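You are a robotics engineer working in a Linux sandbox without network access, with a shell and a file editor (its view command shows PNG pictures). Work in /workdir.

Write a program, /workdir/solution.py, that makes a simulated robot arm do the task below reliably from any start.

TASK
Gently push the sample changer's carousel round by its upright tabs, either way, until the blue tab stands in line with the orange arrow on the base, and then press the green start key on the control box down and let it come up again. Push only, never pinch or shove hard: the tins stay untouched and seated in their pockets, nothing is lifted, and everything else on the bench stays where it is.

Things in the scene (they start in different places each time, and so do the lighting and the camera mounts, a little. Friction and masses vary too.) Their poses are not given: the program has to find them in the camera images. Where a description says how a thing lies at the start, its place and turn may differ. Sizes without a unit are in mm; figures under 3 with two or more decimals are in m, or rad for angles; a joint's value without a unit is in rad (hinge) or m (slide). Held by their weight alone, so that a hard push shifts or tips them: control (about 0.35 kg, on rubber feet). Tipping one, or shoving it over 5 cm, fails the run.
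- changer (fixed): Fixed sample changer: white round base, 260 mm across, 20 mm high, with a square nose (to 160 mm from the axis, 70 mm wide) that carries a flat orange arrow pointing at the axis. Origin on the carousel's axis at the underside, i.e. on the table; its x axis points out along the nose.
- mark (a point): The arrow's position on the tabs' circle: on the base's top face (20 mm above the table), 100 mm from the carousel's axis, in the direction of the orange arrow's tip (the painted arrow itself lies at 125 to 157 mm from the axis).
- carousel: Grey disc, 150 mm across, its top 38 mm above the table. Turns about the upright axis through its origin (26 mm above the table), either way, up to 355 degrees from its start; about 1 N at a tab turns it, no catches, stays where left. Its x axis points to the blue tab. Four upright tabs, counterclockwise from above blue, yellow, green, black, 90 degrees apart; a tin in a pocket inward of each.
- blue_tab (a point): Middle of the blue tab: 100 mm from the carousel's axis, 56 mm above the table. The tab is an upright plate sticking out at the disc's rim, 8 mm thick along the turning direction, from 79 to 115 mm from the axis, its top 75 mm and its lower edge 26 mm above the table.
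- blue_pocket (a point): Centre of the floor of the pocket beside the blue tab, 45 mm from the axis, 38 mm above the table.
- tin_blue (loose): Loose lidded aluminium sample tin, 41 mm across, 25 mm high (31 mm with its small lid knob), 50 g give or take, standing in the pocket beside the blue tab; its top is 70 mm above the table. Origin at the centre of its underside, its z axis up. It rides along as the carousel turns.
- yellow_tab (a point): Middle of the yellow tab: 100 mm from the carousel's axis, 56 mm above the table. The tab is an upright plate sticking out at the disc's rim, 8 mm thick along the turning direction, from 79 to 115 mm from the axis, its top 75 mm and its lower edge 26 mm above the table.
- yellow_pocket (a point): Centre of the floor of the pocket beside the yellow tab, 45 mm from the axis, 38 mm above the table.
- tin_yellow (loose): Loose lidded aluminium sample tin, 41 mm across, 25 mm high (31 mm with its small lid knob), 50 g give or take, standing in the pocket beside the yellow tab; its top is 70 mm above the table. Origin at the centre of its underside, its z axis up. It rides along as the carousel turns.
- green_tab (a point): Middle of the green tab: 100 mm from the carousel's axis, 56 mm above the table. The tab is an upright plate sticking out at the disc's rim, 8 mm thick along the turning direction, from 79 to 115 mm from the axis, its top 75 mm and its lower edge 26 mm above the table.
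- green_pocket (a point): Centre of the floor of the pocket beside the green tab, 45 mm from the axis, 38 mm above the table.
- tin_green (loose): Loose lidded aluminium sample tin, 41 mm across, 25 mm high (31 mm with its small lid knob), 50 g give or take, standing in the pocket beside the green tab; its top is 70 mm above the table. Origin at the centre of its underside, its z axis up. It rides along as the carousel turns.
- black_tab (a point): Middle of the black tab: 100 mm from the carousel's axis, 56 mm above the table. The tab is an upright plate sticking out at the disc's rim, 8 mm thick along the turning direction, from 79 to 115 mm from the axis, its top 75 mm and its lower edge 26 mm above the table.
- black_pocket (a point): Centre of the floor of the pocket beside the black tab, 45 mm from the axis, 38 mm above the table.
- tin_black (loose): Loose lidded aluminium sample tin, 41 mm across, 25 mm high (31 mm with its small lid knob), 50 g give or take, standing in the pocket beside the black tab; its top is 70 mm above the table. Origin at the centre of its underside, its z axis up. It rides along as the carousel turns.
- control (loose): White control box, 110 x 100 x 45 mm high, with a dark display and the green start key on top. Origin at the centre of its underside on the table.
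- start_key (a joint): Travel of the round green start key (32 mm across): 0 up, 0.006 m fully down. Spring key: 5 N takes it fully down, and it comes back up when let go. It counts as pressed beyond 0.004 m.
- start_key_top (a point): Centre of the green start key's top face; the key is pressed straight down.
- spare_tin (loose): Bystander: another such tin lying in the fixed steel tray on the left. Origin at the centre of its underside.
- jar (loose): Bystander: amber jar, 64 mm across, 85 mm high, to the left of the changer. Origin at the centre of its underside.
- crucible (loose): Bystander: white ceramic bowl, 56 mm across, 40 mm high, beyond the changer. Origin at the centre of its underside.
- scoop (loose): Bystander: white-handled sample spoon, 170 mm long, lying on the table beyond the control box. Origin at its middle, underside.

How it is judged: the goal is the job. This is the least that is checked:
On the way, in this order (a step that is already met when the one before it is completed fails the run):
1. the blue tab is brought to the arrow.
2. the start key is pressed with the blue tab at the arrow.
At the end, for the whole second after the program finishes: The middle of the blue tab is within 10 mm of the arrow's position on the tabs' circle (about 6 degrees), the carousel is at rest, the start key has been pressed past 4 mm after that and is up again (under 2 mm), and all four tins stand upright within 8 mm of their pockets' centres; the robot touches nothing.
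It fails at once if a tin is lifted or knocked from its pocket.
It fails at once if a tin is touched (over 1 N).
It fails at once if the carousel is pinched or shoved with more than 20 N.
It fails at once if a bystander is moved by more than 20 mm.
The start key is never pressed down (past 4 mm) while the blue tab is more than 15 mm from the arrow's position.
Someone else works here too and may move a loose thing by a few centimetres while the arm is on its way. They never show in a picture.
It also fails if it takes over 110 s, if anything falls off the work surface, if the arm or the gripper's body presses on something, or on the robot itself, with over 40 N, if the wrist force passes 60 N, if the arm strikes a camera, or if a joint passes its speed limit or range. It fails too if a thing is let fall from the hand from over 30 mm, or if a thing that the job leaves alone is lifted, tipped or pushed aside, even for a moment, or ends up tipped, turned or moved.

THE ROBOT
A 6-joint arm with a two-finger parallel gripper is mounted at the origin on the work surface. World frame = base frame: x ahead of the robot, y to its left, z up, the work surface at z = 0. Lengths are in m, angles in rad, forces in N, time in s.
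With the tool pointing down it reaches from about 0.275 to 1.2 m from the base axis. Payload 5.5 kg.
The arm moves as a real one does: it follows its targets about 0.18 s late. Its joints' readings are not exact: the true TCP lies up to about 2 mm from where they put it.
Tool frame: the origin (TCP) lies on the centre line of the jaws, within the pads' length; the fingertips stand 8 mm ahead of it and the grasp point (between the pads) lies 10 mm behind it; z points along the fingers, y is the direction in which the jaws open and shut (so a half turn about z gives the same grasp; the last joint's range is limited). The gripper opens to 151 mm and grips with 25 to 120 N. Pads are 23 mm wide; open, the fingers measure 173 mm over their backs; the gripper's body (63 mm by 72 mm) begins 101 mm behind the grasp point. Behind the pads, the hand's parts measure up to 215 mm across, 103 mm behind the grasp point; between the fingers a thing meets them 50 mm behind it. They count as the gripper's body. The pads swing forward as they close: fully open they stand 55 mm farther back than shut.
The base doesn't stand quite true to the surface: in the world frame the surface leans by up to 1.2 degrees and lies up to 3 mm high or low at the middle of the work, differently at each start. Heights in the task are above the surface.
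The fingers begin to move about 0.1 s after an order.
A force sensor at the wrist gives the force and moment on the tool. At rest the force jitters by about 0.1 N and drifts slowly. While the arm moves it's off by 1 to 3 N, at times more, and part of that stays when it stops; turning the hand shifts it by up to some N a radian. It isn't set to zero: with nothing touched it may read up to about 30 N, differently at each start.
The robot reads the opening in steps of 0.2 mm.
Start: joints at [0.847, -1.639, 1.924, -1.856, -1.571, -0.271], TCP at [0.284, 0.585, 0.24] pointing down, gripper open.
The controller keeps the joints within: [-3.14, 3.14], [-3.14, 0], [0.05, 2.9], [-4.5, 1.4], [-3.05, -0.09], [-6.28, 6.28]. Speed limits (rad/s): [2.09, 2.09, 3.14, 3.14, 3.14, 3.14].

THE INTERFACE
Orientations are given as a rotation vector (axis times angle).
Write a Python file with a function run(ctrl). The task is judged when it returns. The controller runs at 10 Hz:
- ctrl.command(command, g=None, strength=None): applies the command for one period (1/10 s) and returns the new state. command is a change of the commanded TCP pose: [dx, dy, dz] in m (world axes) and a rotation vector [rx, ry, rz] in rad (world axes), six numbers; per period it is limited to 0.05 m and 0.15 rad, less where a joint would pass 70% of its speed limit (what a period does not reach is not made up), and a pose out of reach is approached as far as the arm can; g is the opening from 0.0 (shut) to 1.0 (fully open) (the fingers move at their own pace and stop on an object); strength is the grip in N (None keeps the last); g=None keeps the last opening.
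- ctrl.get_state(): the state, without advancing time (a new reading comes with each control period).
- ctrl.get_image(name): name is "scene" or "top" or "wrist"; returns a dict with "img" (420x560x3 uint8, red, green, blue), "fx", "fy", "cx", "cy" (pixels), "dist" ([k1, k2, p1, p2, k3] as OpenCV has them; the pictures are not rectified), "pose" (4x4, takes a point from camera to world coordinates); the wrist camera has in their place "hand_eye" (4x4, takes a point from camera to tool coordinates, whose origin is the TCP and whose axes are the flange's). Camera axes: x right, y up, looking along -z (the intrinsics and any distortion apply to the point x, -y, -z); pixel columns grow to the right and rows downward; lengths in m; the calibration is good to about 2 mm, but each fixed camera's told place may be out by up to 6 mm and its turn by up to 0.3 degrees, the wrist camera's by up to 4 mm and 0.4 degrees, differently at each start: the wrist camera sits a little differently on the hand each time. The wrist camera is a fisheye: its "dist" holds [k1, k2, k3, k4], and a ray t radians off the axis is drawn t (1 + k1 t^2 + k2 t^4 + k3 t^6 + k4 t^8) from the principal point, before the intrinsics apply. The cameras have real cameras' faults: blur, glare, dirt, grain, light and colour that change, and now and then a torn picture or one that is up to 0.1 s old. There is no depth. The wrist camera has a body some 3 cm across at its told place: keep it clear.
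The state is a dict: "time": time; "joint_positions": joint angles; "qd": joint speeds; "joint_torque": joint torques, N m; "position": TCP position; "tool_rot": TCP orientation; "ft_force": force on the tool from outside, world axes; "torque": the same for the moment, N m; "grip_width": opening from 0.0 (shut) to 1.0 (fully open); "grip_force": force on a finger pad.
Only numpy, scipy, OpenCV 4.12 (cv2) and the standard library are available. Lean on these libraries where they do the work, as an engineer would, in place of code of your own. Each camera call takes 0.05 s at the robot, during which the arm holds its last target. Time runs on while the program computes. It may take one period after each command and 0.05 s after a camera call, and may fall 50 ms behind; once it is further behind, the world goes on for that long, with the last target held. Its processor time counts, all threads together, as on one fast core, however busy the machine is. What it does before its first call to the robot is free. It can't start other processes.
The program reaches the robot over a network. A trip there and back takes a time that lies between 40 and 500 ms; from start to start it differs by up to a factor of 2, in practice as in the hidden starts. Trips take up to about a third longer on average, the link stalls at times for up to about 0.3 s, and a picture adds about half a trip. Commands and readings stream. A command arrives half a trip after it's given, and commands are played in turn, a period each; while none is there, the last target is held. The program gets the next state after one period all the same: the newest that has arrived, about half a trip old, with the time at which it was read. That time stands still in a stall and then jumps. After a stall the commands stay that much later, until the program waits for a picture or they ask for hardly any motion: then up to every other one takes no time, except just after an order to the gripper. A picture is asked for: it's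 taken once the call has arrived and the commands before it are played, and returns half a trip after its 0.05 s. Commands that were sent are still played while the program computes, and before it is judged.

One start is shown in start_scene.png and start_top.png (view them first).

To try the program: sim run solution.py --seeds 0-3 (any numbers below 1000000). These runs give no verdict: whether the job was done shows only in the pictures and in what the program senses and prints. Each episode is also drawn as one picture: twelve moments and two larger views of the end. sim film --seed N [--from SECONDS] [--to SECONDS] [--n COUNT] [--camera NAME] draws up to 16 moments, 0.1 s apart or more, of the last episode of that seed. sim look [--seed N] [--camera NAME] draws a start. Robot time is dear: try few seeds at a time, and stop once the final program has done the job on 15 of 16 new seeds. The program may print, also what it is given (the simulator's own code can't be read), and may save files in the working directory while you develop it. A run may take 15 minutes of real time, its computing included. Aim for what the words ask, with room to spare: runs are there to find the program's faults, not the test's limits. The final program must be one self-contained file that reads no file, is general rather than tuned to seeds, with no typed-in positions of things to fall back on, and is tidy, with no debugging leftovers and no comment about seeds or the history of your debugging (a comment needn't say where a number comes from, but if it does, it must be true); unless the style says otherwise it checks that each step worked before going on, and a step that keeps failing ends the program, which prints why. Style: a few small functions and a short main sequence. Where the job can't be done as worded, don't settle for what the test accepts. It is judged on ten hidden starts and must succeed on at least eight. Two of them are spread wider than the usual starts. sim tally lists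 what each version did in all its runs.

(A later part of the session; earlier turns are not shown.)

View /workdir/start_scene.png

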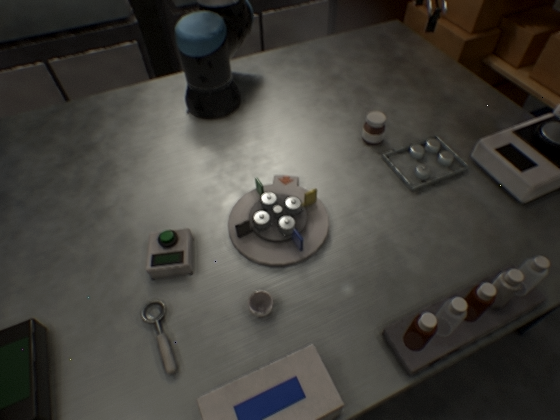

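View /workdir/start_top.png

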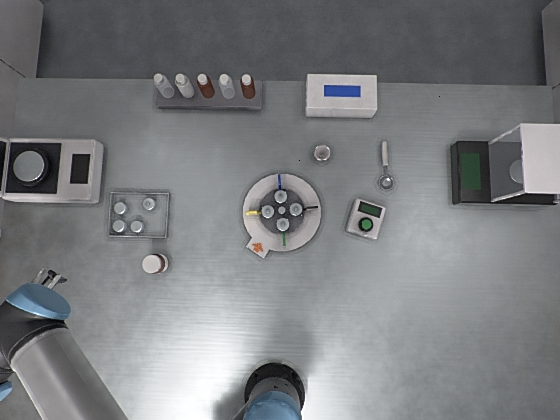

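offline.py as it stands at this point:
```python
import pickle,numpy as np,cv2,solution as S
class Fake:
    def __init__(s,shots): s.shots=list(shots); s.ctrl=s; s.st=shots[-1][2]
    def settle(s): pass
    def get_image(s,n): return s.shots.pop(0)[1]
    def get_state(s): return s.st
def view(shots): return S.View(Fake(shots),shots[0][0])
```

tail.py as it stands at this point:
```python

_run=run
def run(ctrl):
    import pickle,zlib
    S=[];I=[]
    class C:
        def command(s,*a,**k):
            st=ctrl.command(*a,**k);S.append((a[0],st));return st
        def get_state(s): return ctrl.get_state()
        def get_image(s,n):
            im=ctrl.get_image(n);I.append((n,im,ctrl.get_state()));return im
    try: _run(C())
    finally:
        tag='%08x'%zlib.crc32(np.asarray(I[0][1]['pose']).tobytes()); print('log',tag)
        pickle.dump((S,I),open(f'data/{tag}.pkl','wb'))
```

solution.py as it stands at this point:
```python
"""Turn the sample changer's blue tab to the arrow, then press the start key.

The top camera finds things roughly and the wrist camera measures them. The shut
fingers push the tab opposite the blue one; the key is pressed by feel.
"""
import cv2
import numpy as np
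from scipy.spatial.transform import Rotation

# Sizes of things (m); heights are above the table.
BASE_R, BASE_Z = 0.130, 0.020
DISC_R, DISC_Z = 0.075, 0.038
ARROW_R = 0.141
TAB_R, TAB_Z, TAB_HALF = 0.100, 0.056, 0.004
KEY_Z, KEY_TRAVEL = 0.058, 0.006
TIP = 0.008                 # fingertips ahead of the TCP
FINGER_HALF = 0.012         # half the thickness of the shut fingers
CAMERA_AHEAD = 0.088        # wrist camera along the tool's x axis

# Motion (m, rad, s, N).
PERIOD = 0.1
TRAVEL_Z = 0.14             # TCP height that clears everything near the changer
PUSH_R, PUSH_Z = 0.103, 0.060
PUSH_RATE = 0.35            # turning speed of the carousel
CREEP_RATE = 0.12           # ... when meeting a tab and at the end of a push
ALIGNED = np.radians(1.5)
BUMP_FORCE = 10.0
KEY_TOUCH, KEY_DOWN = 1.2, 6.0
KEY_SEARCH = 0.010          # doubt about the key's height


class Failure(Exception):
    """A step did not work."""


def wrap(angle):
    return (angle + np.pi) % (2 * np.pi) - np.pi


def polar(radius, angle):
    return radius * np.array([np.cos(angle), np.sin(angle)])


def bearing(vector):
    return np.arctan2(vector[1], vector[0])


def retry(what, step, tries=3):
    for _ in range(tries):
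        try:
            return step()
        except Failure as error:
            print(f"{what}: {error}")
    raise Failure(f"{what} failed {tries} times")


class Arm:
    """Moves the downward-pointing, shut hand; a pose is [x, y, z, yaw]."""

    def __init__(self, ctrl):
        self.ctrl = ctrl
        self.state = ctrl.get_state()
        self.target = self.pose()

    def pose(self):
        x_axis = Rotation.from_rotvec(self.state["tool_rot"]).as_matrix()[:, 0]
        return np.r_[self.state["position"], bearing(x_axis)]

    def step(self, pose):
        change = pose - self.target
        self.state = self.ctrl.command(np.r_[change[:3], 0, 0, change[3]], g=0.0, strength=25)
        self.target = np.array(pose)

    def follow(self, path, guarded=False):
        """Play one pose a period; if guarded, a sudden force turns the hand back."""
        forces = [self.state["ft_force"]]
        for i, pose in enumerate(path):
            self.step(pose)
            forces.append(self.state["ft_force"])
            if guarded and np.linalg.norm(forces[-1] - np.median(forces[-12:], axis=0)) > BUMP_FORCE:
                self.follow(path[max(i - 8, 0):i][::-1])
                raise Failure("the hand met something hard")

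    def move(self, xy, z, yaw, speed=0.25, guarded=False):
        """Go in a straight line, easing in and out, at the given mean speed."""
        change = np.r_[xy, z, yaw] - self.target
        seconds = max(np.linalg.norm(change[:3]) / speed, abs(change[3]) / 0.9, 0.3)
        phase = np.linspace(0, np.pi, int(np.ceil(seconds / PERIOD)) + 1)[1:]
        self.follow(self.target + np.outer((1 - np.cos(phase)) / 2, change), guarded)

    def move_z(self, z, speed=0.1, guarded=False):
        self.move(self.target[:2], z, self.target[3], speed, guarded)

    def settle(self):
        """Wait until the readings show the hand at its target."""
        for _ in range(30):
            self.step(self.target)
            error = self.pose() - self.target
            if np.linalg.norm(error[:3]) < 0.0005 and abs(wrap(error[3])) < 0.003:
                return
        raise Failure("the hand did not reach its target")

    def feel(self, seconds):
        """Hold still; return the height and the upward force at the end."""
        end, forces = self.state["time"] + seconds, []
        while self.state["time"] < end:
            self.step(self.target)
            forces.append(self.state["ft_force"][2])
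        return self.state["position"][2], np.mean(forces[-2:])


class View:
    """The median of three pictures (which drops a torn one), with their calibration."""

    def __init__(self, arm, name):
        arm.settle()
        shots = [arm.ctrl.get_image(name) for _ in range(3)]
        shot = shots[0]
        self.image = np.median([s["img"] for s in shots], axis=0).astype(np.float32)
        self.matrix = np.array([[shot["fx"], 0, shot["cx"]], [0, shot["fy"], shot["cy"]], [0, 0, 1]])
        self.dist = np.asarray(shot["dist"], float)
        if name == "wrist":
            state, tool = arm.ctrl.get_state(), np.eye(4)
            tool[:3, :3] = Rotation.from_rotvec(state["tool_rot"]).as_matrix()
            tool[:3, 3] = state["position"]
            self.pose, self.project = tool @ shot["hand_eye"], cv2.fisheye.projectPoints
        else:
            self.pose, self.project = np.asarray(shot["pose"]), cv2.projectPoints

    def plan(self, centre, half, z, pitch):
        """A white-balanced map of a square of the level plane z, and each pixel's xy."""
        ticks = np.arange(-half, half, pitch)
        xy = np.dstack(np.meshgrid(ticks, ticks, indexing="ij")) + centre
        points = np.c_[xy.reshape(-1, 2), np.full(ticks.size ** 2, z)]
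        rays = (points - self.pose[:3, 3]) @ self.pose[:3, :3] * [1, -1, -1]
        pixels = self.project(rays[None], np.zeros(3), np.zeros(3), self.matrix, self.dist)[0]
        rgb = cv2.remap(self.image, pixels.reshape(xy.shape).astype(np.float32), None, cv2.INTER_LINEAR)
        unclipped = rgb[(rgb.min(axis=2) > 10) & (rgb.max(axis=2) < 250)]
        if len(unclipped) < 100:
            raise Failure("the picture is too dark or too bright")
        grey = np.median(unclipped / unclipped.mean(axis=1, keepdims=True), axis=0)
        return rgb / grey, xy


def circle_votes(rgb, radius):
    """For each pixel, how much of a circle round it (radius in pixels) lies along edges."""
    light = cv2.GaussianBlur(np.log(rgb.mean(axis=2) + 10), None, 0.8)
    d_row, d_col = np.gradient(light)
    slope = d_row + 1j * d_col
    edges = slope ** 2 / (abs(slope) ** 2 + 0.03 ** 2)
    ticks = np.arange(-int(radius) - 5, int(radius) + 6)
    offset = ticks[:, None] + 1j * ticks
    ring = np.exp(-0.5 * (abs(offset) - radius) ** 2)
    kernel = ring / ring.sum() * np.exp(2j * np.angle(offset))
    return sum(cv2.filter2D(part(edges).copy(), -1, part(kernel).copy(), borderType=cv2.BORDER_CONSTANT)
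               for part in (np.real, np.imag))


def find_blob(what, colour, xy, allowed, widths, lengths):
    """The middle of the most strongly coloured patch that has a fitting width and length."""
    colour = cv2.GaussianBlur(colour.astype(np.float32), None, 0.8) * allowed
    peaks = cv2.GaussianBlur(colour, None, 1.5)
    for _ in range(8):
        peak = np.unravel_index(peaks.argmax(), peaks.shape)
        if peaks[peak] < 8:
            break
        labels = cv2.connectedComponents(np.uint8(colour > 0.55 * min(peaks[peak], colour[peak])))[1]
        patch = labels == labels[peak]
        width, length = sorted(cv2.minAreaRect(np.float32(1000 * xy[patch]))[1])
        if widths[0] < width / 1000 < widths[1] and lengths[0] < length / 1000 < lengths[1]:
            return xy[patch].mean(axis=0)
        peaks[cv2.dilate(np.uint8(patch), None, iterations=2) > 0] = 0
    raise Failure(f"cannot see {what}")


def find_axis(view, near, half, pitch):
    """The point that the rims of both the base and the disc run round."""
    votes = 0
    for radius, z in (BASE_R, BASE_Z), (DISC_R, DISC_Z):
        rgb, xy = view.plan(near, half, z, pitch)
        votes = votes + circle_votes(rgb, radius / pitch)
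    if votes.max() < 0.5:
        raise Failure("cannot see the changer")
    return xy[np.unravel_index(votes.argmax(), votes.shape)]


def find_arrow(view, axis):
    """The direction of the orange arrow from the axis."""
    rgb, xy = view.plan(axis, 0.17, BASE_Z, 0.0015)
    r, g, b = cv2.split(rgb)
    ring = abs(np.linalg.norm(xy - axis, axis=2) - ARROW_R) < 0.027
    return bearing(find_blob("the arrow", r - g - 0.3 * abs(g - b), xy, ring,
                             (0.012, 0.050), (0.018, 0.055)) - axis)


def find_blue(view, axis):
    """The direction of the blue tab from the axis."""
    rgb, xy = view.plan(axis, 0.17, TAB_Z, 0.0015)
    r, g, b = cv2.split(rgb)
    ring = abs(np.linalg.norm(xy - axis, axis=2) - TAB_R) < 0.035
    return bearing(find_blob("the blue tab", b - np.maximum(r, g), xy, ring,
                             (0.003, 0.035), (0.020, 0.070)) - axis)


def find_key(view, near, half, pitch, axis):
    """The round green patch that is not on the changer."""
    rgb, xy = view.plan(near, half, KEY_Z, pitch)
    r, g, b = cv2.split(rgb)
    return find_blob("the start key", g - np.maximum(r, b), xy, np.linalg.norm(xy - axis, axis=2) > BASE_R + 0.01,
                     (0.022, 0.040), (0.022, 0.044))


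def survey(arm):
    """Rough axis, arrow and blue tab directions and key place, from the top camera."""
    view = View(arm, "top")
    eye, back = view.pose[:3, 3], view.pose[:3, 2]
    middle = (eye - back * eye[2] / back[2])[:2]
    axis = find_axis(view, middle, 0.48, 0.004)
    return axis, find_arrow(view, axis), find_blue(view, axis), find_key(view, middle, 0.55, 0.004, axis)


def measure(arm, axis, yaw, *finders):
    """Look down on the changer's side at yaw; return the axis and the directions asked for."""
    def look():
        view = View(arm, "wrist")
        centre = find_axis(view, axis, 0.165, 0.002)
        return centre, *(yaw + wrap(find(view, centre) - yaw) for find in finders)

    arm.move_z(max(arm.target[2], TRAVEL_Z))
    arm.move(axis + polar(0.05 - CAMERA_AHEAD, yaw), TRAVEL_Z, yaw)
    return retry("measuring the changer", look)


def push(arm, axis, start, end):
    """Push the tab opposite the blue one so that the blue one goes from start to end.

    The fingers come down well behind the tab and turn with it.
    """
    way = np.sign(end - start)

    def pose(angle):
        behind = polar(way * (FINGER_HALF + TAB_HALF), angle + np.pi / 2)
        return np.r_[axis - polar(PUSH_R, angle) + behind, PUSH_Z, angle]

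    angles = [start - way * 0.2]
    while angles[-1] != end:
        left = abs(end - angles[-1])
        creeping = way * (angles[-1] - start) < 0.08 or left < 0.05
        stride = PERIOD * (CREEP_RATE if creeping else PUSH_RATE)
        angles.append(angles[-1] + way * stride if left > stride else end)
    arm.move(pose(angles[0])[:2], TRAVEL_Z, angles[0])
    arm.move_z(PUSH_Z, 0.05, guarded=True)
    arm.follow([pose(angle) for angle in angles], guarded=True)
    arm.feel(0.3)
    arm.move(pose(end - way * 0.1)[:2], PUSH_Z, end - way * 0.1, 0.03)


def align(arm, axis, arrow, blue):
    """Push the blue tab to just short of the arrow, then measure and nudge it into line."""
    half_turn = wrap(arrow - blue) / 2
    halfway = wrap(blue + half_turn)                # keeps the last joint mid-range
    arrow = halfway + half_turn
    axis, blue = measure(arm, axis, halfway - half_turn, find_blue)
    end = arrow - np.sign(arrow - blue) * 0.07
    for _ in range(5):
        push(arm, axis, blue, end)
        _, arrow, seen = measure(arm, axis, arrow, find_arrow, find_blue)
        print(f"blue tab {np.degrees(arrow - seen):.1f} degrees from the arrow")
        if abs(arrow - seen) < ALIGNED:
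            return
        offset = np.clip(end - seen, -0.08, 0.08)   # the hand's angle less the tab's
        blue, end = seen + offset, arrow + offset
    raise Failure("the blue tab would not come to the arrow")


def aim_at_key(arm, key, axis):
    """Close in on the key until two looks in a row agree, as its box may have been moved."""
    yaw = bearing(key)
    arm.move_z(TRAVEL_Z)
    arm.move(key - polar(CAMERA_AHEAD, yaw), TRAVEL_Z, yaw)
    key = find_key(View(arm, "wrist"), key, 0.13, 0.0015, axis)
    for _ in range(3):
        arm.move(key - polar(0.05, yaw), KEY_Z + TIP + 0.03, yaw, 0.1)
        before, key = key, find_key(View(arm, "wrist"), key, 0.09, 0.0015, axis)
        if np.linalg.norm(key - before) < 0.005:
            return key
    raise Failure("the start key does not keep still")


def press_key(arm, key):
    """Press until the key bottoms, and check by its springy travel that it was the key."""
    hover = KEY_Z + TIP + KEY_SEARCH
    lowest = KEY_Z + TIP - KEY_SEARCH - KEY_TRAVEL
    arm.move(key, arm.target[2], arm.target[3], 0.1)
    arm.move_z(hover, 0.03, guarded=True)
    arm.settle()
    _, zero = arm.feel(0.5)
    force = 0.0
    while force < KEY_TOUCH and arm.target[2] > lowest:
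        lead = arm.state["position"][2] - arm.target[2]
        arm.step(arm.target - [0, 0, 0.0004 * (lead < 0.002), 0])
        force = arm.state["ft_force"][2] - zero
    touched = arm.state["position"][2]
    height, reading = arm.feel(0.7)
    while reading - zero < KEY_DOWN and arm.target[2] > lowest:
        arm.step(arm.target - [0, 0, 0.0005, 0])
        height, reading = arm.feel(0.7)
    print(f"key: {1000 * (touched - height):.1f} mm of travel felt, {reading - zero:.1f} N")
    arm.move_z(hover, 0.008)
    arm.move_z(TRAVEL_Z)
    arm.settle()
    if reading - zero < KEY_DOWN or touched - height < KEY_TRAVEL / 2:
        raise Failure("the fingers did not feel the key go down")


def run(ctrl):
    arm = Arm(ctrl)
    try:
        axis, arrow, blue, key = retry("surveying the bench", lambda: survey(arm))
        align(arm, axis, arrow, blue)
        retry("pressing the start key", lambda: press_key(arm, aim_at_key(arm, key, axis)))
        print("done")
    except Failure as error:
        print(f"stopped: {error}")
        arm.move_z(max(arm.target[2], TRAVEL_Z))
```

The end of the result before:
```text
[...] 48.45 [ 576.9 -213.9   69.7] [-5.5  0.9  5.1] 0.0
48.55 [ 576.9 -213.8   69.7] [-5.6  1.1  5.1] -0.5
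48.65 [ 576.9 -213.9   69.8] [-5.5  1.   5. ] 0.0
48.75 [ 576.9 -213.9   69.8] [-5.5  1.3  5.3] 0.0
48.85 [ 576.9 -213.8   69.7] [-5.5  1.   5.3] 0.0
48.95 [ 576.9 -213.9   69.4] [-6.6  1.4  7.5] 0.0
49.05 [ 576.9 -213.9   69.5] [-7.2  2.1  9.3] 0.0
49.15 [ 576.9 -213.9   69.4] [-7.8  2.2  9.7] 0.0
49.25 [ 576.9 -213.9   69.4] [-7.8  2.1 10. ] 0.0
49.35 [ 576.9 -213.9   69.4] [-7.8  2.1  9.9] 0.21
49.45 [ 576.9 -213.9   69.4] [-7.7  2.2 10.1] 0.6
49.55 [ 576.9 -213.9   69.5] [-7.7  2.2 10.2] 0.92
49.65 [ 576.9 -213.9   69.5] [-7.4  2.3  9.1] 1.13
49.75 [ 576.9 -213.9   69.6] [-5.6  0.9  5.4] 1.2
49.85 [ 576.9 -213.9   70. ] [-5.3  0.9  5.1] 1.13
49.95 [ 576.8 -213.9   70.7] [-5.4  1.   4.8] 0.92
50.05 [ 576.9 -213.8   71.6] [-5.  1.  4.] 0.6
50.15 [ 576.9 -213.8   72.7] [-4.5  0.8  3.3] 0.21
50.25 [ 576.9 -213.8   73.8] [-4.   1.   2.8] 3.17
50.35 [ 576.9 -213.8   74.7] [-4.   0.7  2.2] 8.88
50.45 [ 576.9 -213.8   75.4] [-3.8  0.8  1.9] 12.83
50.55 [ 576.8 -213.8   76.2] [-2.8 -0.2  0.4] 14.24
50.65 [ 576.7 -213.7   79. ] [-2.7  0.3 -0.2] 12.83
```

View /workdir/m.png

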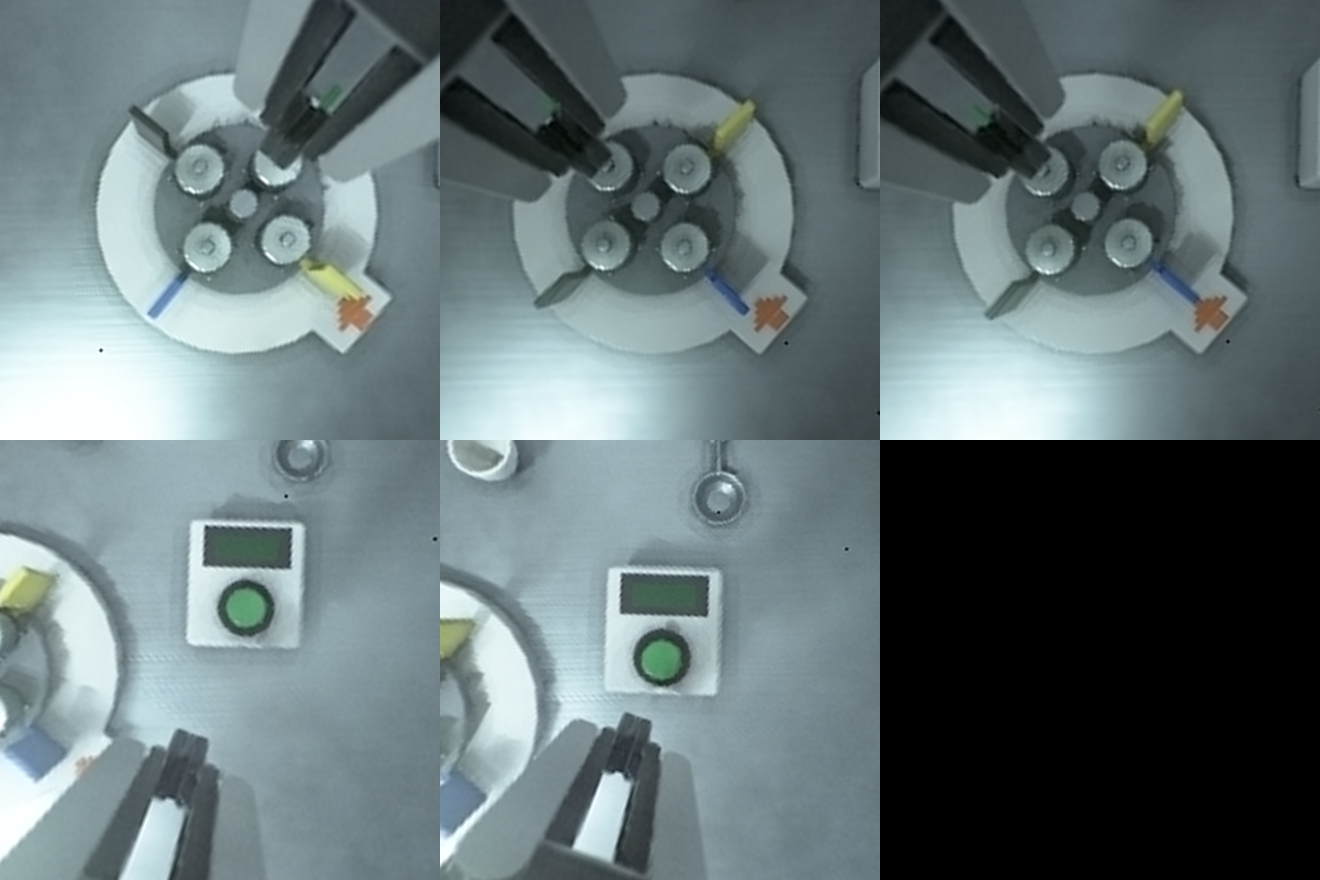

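```bash
cd /workdir; cat > t3.py <<'E'
from offline import *
import solution
L=pickle.load(open('data/probe.pkl','rb'))
ax=np.array([.52,.04])
V=[view([L[i]]*3) for i in (0,1,7,5)]
for z in (.055,.06,.065,.07):
    S.KEY_Z=z; out=[]
    for v in V[:3]:
        out.append((S.find_key(v,np.array([.57,-.21]),.06,.0015,ax)*1000).round(1))
    print(z,out)
# margins
ob=S.find_blob
def fb(what,colour,xy,allowed,w,l):
    p=ob(what,colour,xy,allowed,w,l); c=cv2.GaussianBlur(colour.astype('f4'),None,1.7)
    M.setdefault(what,[]).append(int(c[np.linalg.norm(xy-p,axis=2)<.012].max())); return p
M={};S.find_blob=fb;S.KEY_Z=.066
for f in [f'pics/look_{i}.png' for i in range(1,50) if i!=9]:
    im=dict(L[0][1]); im['img']=cv2.imread(f)[...,::-1]
    S.survey(Fake([('top',im,L[0][2])]*3))
for k in M: print(k,sorted(M[k]))
E
python3 t3.py; for s in 11 16 19 20 39 45 24 28 3 5 8 10; do sim look --seed $s --camera scene; done
python3 -c "
import cv2,numpy as np
I=[cv2.imread(f'pics/look_{i}.png') for i in range(50,62)]
cv2.imwrite('m.png',np.vstack([np.hstack(I[k:k+3]) for k in (0,3,6,9)]))"
```

View /workdir/m.png

```text
0.055 [array([ 573.9, -207.8]), array([ 574.6, -215.9]), array([ 579.6, -220.2])]
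0.06 [array([ 573.4, -206.9]), array([ 578.4, -216. ]), array([ 580.5, -216.5])]
0.065 [array([ 572.6, -206.1]), array([ 582. , -216.2]), array([ 581.4, -212.4])]
0.07 [array([ 572. , -205.3]), array([ 585.7, -216.5]), array([ 582.4, -208.3])]
the arrow [20, 24, 46, 47, 49, 50, 50, 51, 52, 53, 54, 55, 55, 55, 55, 56, 56, 56, 57, 57, 57, 57, 58, 58, 58, 58, 59, 60, 60, 60, 61, 62, 63, 63, 64, 65, 65, 66, 66, 67, 67, 68, 68, 69, 70, 75, 79, 80]
the blue tab [25, 27, 27, 28, 30, 30, 30, 32, 33, 33, 34, 34, 35, 35, 35, 35, 35, 36, 37, 37, 38, 38, 39, 39, 40, 40, 40, 40, 41, 41, 41, 41, 41, 43, 43, 44, 44, 45, 45, 47, 48, 50, 50, 50, 51, 55, 56, 64]
the start key [17, 21, 23, 30, 31, 31, 32, 33, 34, 34, 35, 36, 36, 36, 36, 36, 37, 37, 39, 39, 40, 40, 40, 41, 41, 41, 41, 42, 42, 42, 43, 44, 45, 45, 45, 46, 46, 47, 47, 48, 50, 51, 53, 53, 54, 58, 71, 73]
picture: /workdir/pics/look_50.png
picture: /workdir/pics/look_51.png
picture: /workdir/pics/look_52.png
picture: /workdir/pics/look_53.png
picture: /workdir/pics/look_54.png
picture: /workdir/pics/look_55.png
picture: /workdir/pics/look_56.png
picture: /workdir/pics/look_57.png
picture: /workdir/pics/look_58.png
picture: /workdir/pics/look_59.png
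picture: /workdir/pics/look_60.png
picture: /workdir/pics/look_61.png
```

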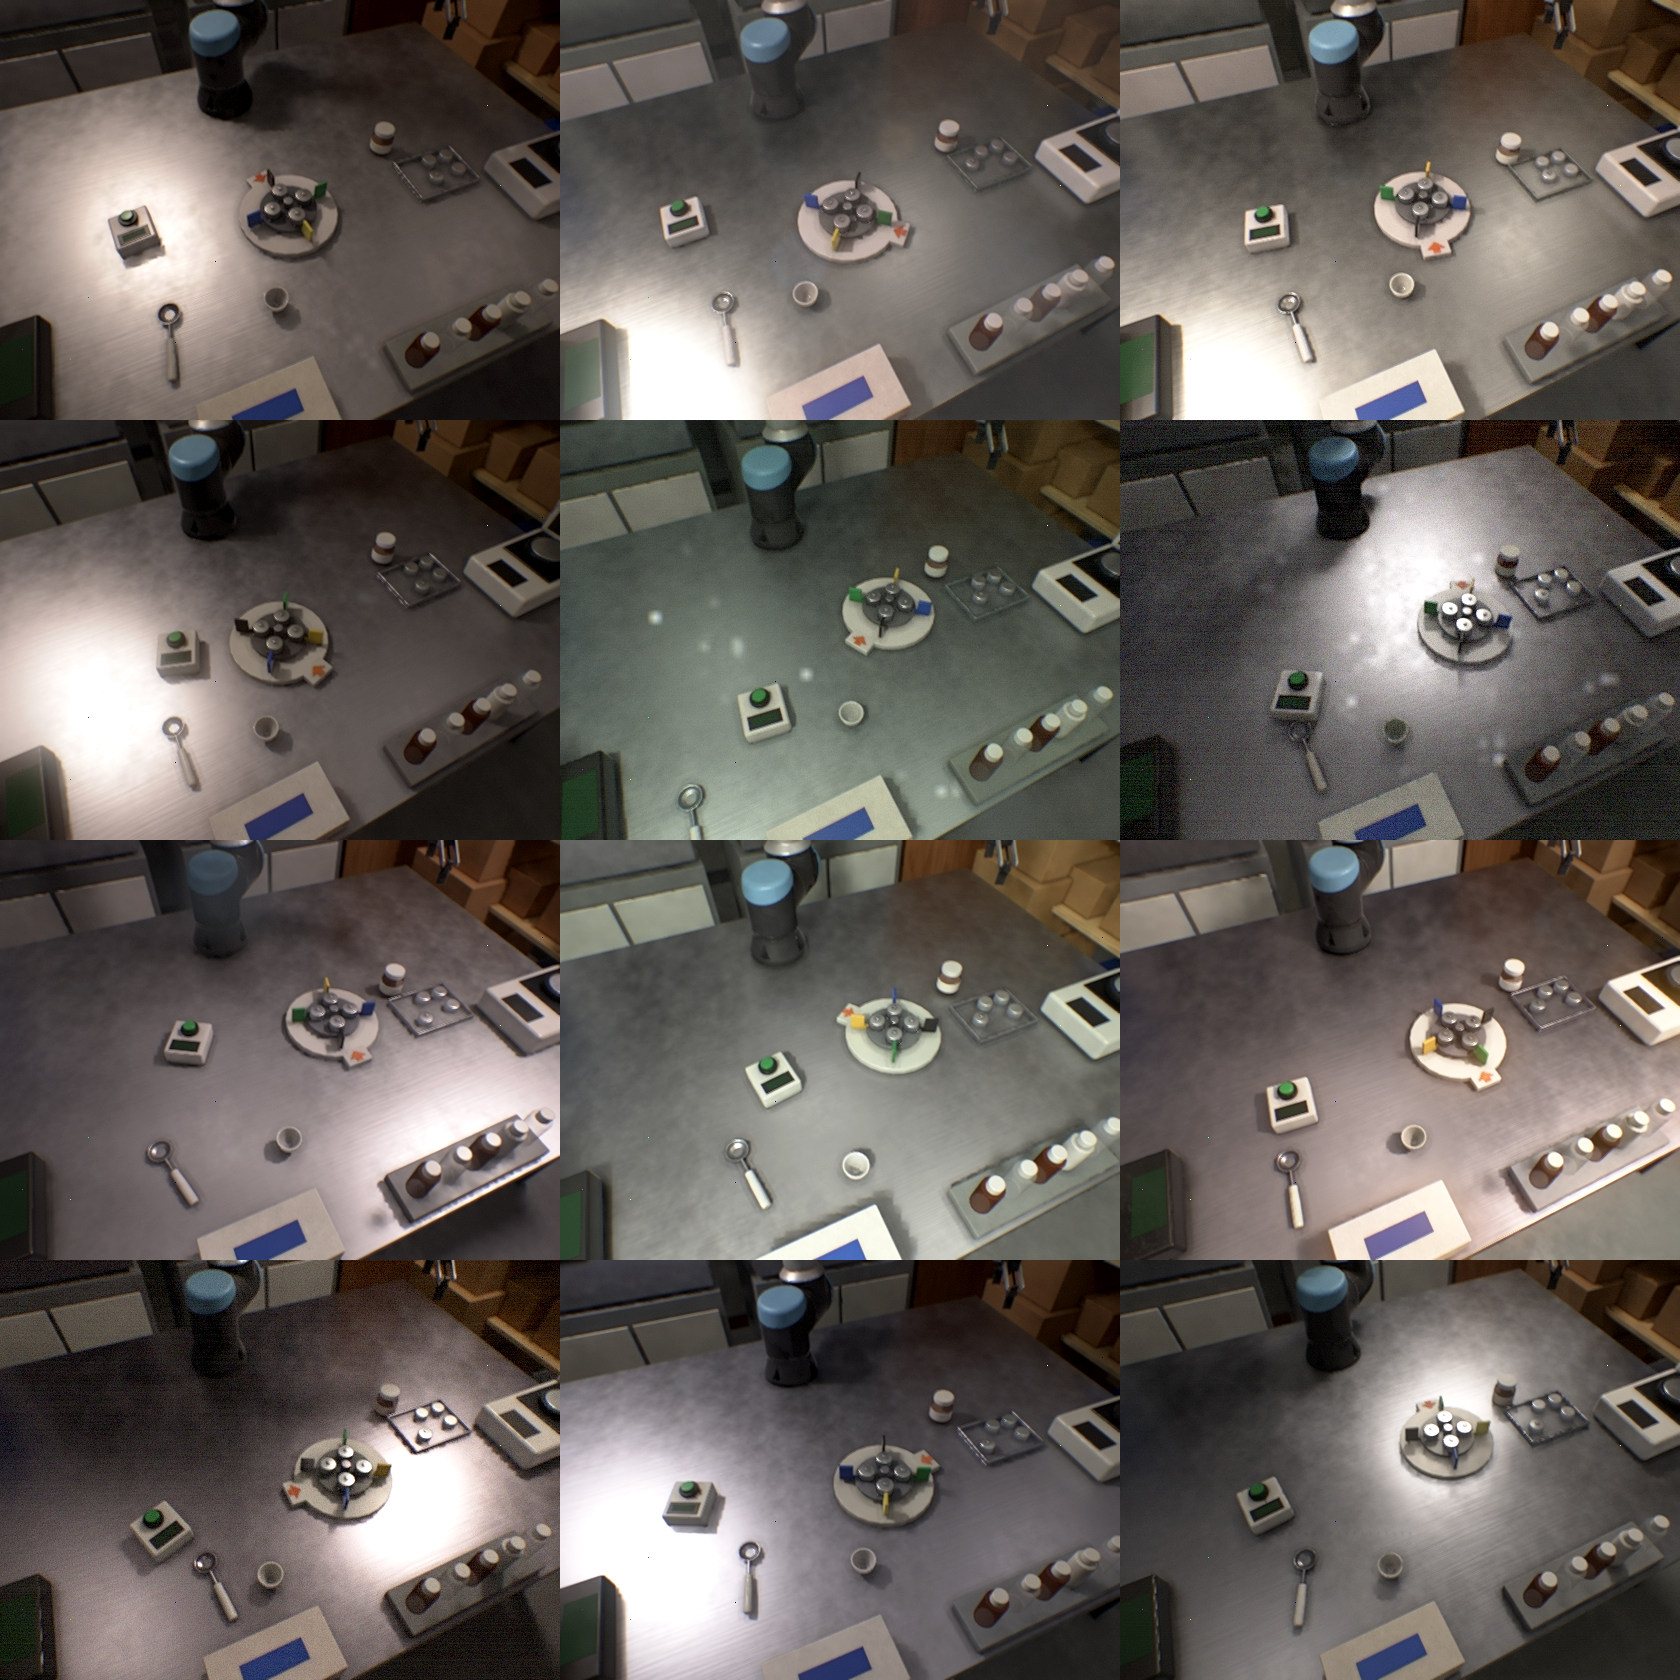

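```bash
cd /workdir; python3 - <<'E'
s=open('solution.py').read()
def rep(a,b):
    global s
    assert a in s,a
    s=s.replace(a,b)
def block(a,b,new):
    global s
    s=s[:s.index(a)]+new+s[s.index(b):]
rep("KEY_Z, KEY_TRAVEL = 0.058, 0.006","KEY_Z, KEY_TRAVEL = 0.064, 0.006")
rep("KEY_SEARCH = 0.010 ","KEY_SEARCH = 0.016 ")
rep("np.radians(1.5)","np.radians(2)")
block("def retry","class Arm",'''def retry(what, step, choices):
    """Call step with each choice in turn until it works."""
    for choice in choices:
        try:
            return step(choice)
        except Failure as error:
            print(f"{what}: {error}")
    raise Failure(f"{what} failed {len(choices)} times")


''')
rep('''def survey(arm):
    """Rough axis, arrow and blue tab directions and key place, from the top camera."""
    view = View(arm, "top")''','''def survey(arm, camera):
    """Rough axis, arrow and blue tab directions and key place, from a fixed camera."""
    view = View(arm, camera)''')
rep("(0.003, 0.035), (0.020, 0.070)","(0.003, 0.055), (0.020, 0.090)")
rep("(0.022, 0.040), (0.022, 0.044)","(0.022, 0.042), (0.022, 0.048)")
block("def measure","def push",'''def measure(arm, axis, yaw, *finders):
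    """Look down on the changer's side at yaw; return the axis and the directions asked for."""
    def look(camera_radius):
        arm.move(axis + polar(camera_radius - CAMERA_AHEAD, yaw), TRAVEL_Z, yaw)
        view = View(arm, "wrist")
        centre = find_axis(view, axis, 0.165, 0.002)
        return centre, *(yaw + wrap(find(view, centre) - yaw) for find in finders)

    arm.rise()
    return retry("measuring the changer", look, (0.05, 0.11, 0.0))


''')
rep('''    def settle(self):''','''    def rise(self):
        self.move_z(max(self.target[2], TRAVEL_Z))

    def settle(self):''')
rep("for _ in range(5):\n        push","for _ in range(4):\n        push")
s=s[:s.index("def aim_at_key")]+'''def aim_at_key(arm, key, axis, yaw):
    """Close in on the key until two looks in a row agree, as its box may have been moved."""
    arm.rise()
    arm.move(key - polar(CAMERA_AHEAD, yaw), TRAVEL_Z, yaw)
    key = find_key(View(arm, "wrist"), key, 0.13, 0.0015, axis)
    for _ in range(3):
        arm.move(key - polar(0.05, yaw), KEY_Z + TIP + 0.03, yaw, 0.1)
        before, key = key, find_key(View(arm, "wrist"), key, 0.09, 0.0015, axis)
        if np.linalg.norm(key - before) < 0.005:
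            return key
    raise Failure("the start key does not keep still")


def press_key(arm, key):
    """Press until the key bottoms, then check that it follows the fingers back up."""
    hover = KEY_Z + TIP + KEY_SEARCH
    lowest = KEY_Z + TIP - KEY_SEARCH - KEY_TRAVEL
    arm.move(key, arm.target[2], arm.target[3], 0.1)
    arm.move_z(hover, 0.03, guarded=True)
    arm.settle()
    zero = arm.feel(0.5)
    while arm.state["ft_force"][2] - zero < KEY_TOUCH and arm.target[2] > lowest:
        lead = arm.state["position"][2] - arm.target[2]     # bounds the overshoot on a slow link
        arm.step(arm.target - [0, 0, 0.0004 * (lead < 0.002), 0])
    while (force := arm.feel(0.7) - zero) < KEY_DOWN and arm.target[2] > lowest:
        arm.step(arm.target - [0, 0, 0.001 if force < 0.6 * KEY_DOWN else 0.0005, 0])
    arm.move_z(arm.state["position"][2] + KEY_PRESSED, 0.008)
    spring = arm.feel(0.8) - zero
    print(f"key pushed back with {force:.1f} N at the bottom and {spring:.1f} N on the way up")
    arm.move_z(arm.target[2] + KEY_TRAVEL, 0.01)
    arm.rise()
    arm.settle()
    if force < KEY_DOWN or spring < KEY_TOUCH:
        raise Failure("the fingers did not feel the key go down and come up")


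def run(ctrl):
    arm = Arm(ctrl)
    try:
        axis, arrow, blue, key = retry("surveying the bench", lambda camera: survey(arm, camera),
                                       ("top", "scene") * 2)
        retry("turning the carousel", lambda _: align(arm, axis, arrow, blue), range(2))
        retry("pressing the start key", lambda yaw: press_key(arm, aim_at_key(arm, key, axis, yaw)),
              bearing(key) + np.array([0.0, 0.5, -0.5]))
        print("done")
    except Failure as error:
        print(f"stopped: {error}")
        arm.rise()
'''
rep("KEY_Z, KEY_TRAVEL = 0.064, 0.006","KEY_Z, KEY_TRAVEL, KEY_PRESSED = 0.064, 0.006, 0.004")
rep("return the height and the upward force at the end","return the upward force at the end")
rep('return self.state["position"][2], np.mean','return np.mean')
open('solution.py','w').write(s)
E
cat > t4.py <<'E'
from offline import *
import sys,rect as RR
T=[]
for tag in sys.argv[1:]:
    C,I=pickle.load(open(f'data/{tag}.pkl','rb'))
    G=[I[i:i+3] for i in range(0,len(I),3)]
    ax,a,b,k=S.survey(Fake(G[0]),G[0][0][0])
    t=np.array([s['time'] for c,s in C]);P=np.array([s['position'] for c,s in C]);F=np.array([s['ft_force'] for c,s in C])
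    near=np.linalg.norm(P[:,:2]-k,axis=1)<.08
    zk=P[near,2].min() if near.any() else 0
    low=(np.linalg.norm(P[:,:2]-ax,axis=1)<.13)&(P[:,2]<.08)
    hp=np.array([np.linalg.norm(F[i]-np.median(F[max(0,i-11):i+1],0)) for i in range(len(F))])
    print(tag,'turn %.0f'%np.degrees(S.wrap(a-b)),'keytop %.1f'%(zk*1000-8+6.2),'push hp force %.1f'%hp[low].max(),'pic %.2f'%(I[2][2]['time']-I[1][2]['time']),'q6 %.1f'%max(abs(s['joint_positions'][5]) for c,s in C))
    last=None;kv=None
    for g in G[1:]:
        if g[0][0]!='wrist':continue
        v=view(g);st=g[-1][2]
        try:
          if np.linalg.norm(st['position'][:2]-ax)<.1:
            c=S.find_axis(v,ax,.165,.002);bl=S.find_blue(v,c)
            vt=sum(S.circle_votes(v.plan(ax,.165,z,.002)[0],r/.002) for r,z in((.13,.02),(.075,.038))).max()
            ar=S.find_arrow(v,c) if last is not None else a
            print('   axis-top',((c-ax)*1000).round(),'votes %.2f'%vt,'arrow-top %.1f'%np.degrees(S.wrap(ar-a)),'blue-top %.1f'%np.degrees(S.wrap(bl-b)) if last is None else 'err %.1f'%np.degrees(S.wrap(ar-bl)))
            last=(g,c,ar,bl)
          else:
            kk=S.find_key(v,k,.13,.0015,ax);print('   key-top',((kk-k)*1000).round(1));kv=(g,kk)
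        except S.Failure as e: print('   ',e)
    g,c,ar,bl=last
    o=RR.rect(g[0][1],g[-1][2],c,.02,.18,330).copy()
    px=lambda p:tuple(int(round(x)) for x in (164.5-(p-c)/.36*329)[::-1])
    cv2.circle(o,px(c),119,(0,0,255));cv2.line(o,px(c),px(c+S.polar(.06,ar)),(0,128,255));cv2.line(o,px(c+S.polar(.162,ar)),px(c+S.polar(.2,ar)),(0,128,255));cv2.putText(o,tag,(2,14),0,.5,(0,255,255))
    if kv: o[-80:,-80:]=RR.rect(kv[0][0][1],kv[0][-1][2],kv[1],.064,.04,80)
    T.append(o)
while len(T)%4:T.append(T[0]*0)
cv2.imwrite('m.png',np.vstack([np.hstack(T[i:i+4]) for i in range(0,len(T),4)]))
E
cat solution.py tail.py > dev.py; sim run dev.py --seeds 3,5,11,16 | tee out.txt; python3 t4.py $(awk '$1=="log"{print $2}' out.txt)
```

View /workdir/m.png

```text
seed 3: ran (58.23 s, 0.42 s of it while the program computed)
  peaks (forces smoothed over 0.04 s; joint_speed as a share of its limit): {'wrist_N': 8.33, 'joint_speed': 0.36}
  printed:
    blue tab 2.9 degrees from the arrow
    blue tab -0.1 degrees from the arrow
    key pushed back with 7.6 N at the bottom and 2.9 N on the way up
    done
    log 55cbeea0
seed 5: ran (51.78 s, 0.4 s of it while the program computed)
  peaks (forces smoothed over 0.04 s; joint_speed as a share of its limit): {'wrist_N': 7.12, 'joint_speed': 0.48}
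  printed:
    blue tab -3.3 degrees from the arrow
    blue tab 0.1 degrees from the arrow
    key pushed back with 6.0 N at the bottom and 2.4 N on the way up
    done
    log 5c750a17
seed 11: ran (55.66 s, 0.36 s of it while the program computed)
  peaks (forces smoothed over 0.04 s; joint_speed as a share of its limit): {'wrist_N': 12.27, 'joint_speed': 0.61}
  printed:
    blue tab -5.6 degrees from the arrow
    blue tab 0.1 degrees from the arrow
    key pushed back with 10.4 N at the bottom and 2.2 N on the way up
    done
    log 313b999f
seed 16: ran (59.28 s, 0.38 s of it while the program computed)
  peaks (forces smoothed over 0.04 s; joint_speed as a share of its limit): {'wrist_N': 10.86, 'joint_speed': 0.36}
  printed:
    blue tab 6.5 degrees from the arrow
    blue tab -0.5 degrees from the arrow
    key pushed back with 9.6 N at the bottom and 2.4 N on the way up
    done
    log 581602c7
seed 3 drawn, picture: /workdir/pics/film_6_3.png
seed 5 drawn, picture: /workdir/pics/film_6_5.png
seed 11 drawn, picture: /workdir/pics/film_6_11.png
seed 16 drawn, picture: /workdir/pics/film_6_16.png
4 run
55cbeea0 turn 176 keytop 63.2 push hp force 1.7 pic 0.42 q6 3.1
   axis-top [3. 5.] votes 0.83 arrow-top 0.0 blue-top 1.6
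   axis-top [5. 5.] votes 0.90 arrow-top -0.1 err 3.2
   axis-top [5. 5.] votes 0.88 arrow-top -0.2 err 0.2
   key-top [0.5 1.4]
   key-top [1.1 0.7]
5c750a17 turn -65 keytop 60.7 push hp force 1.6 pic 0.47 q6 1.7
   axis-top [ 5. -1.] votes 0.81 arrow-top 0.0 blue-top -1.9
   axis-top [ 1. -1.] votes 0.81 arrow-top 0.3 err -2.9
   axis-top [ 1. -3.] votes 0.81 arrow-top 0.1 err 0.4
   key-top [ 5.8 -6.8]
   key-top [ 6.7 -8. ]
313b999f turn -84 keytop 66.1 push hp force 1.4 pic 0.59 q6 2.8
   axis-top [7. 5.] votes 0.83 arrow-top 0.0 blue-top -1.0
   axis-top [9. 7.] votes 0.76 arrow-top 2.4 err -6.0
   axis-top [11.  5.] votes 0.74 arrow-top 1.4 err 0.1
   key-top [1.8 0.2]
   key-top [2.2 0.1]
581602c7 turn 173 keytop 74.0 push hp force 1.6 pic 0.58 q6 2.3
   axis-top [7. 5.] votes 0.93 arrow-top 0.0 blue-top -1.5
   axis-top [ 3. -1.] votes 0.79 arrow-top 1.4 err 6.3
   axis-top [ 3. -1.] votes 0.84 arrow-top 1.4 err -0.5
   key-top [4.2 7.4]
   key-top [2.7 7.8]
```

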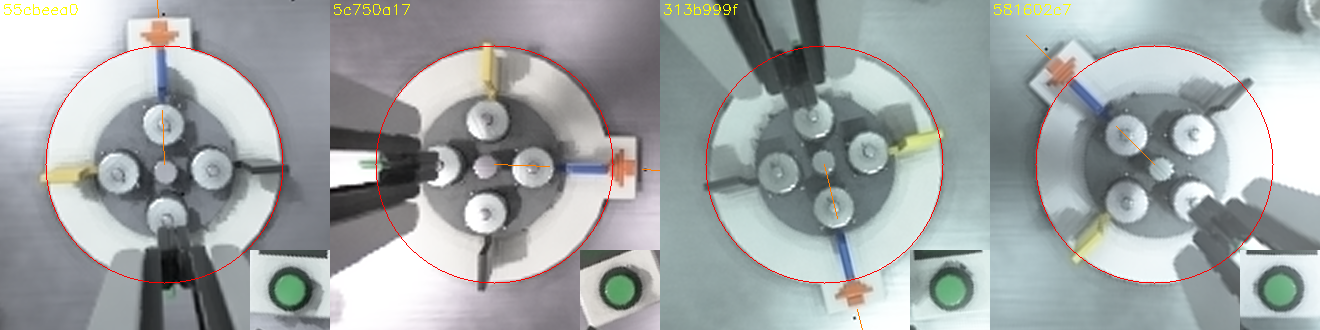

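```bash
cd /workdir; sed -i 's/KEY_PRESSED = 0.064,/KEY_PRESSED = 0.066,/; s/FINGER_HALF = 0.012 /FINGER_HALF = 0.011 /; s/(lead < 0.002)/(lead < 0.0014)/' solution.py
cat > t5.py <<'E'
from offline import *
L=pickle.load(open('data/probe.pkl','rb'))
for cam,j,ids in (('top',0,[i for i in range(1,50) if i!=9]),('scene',1,range(50,62))):
  A=[];B=[]
  for i in ids:
    im=dict(L[j][1]); im['img']=cv2.imread(f'pics/look_{i}.png')[...,::-1]; sh=[(cam,im,L[j][2])]*3
    v=view(sh);vt=0
    for r,z in((.13,.02),(.075,.038)):
        rgb,xy=v.plan(np.array([.58,0]),.48,z,.004);vt=vt+S.circle_votes(rgb,r/.004)
    p=xy[np.unravel_index(vt.argmax(),vt.shape)];A.append(vt.max());B.append(vt[np.linalg.norm(xy-p,axis=2)>.03].max())
    try:
        r=S.survey(Fake(sh),cam)
        if j:print(i,r[0].round(2),np.degrees(r[1:3]).round(),r[3].round(2))
    except S.Failure as e:print(i,e)
  print(cam,np.sort(A)[:6].round(2),np.sort(B)[-6:].round(2))
E
python3 t5.py
```

```text
top [0.89 0.97 1.01 1.01 1.01 1.05] [0.56 0.58 0.58 0.59 0.6  0.62]
50 cannot see the start key
51 [0.56 0.01] [  44. -131.] [ 0.38 -0.37]
52 [0.55 0.07] [-14.  54.] [ 0.43 -0.31]
53 [ 0.56 -0.01] [ 19. -36.] [ 0.48 -0.25]
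54 [0.53 0.15] [-63.  49.] [ 0.66 -0.24]
55 [0.6  0.17] [152.  59.] [ 0.6  -0.27]
56 [0.5  0.19] [-3. 70.] [ 0.39 -0.18]
57 [0.54 0.16] [-150.  149.] [ 0.53 -0.18]
58 [0.56 0.16] [  -1. -179.] [ 0.56 -0.29]
59 [0.62 0.15] [-93. -30.] [ 0.57 -0.32]
60 [0.62 0.09] [  96. -118.] [ 0.46 -0.36]
61 [0.51 0.16] [168. -15.] [ 0.48 -0.34]
scene [0.79 0.8  0.81 0.87 0.89 0.92] [0.52 0.53 0.53 0.59 0.67 0.76]
```

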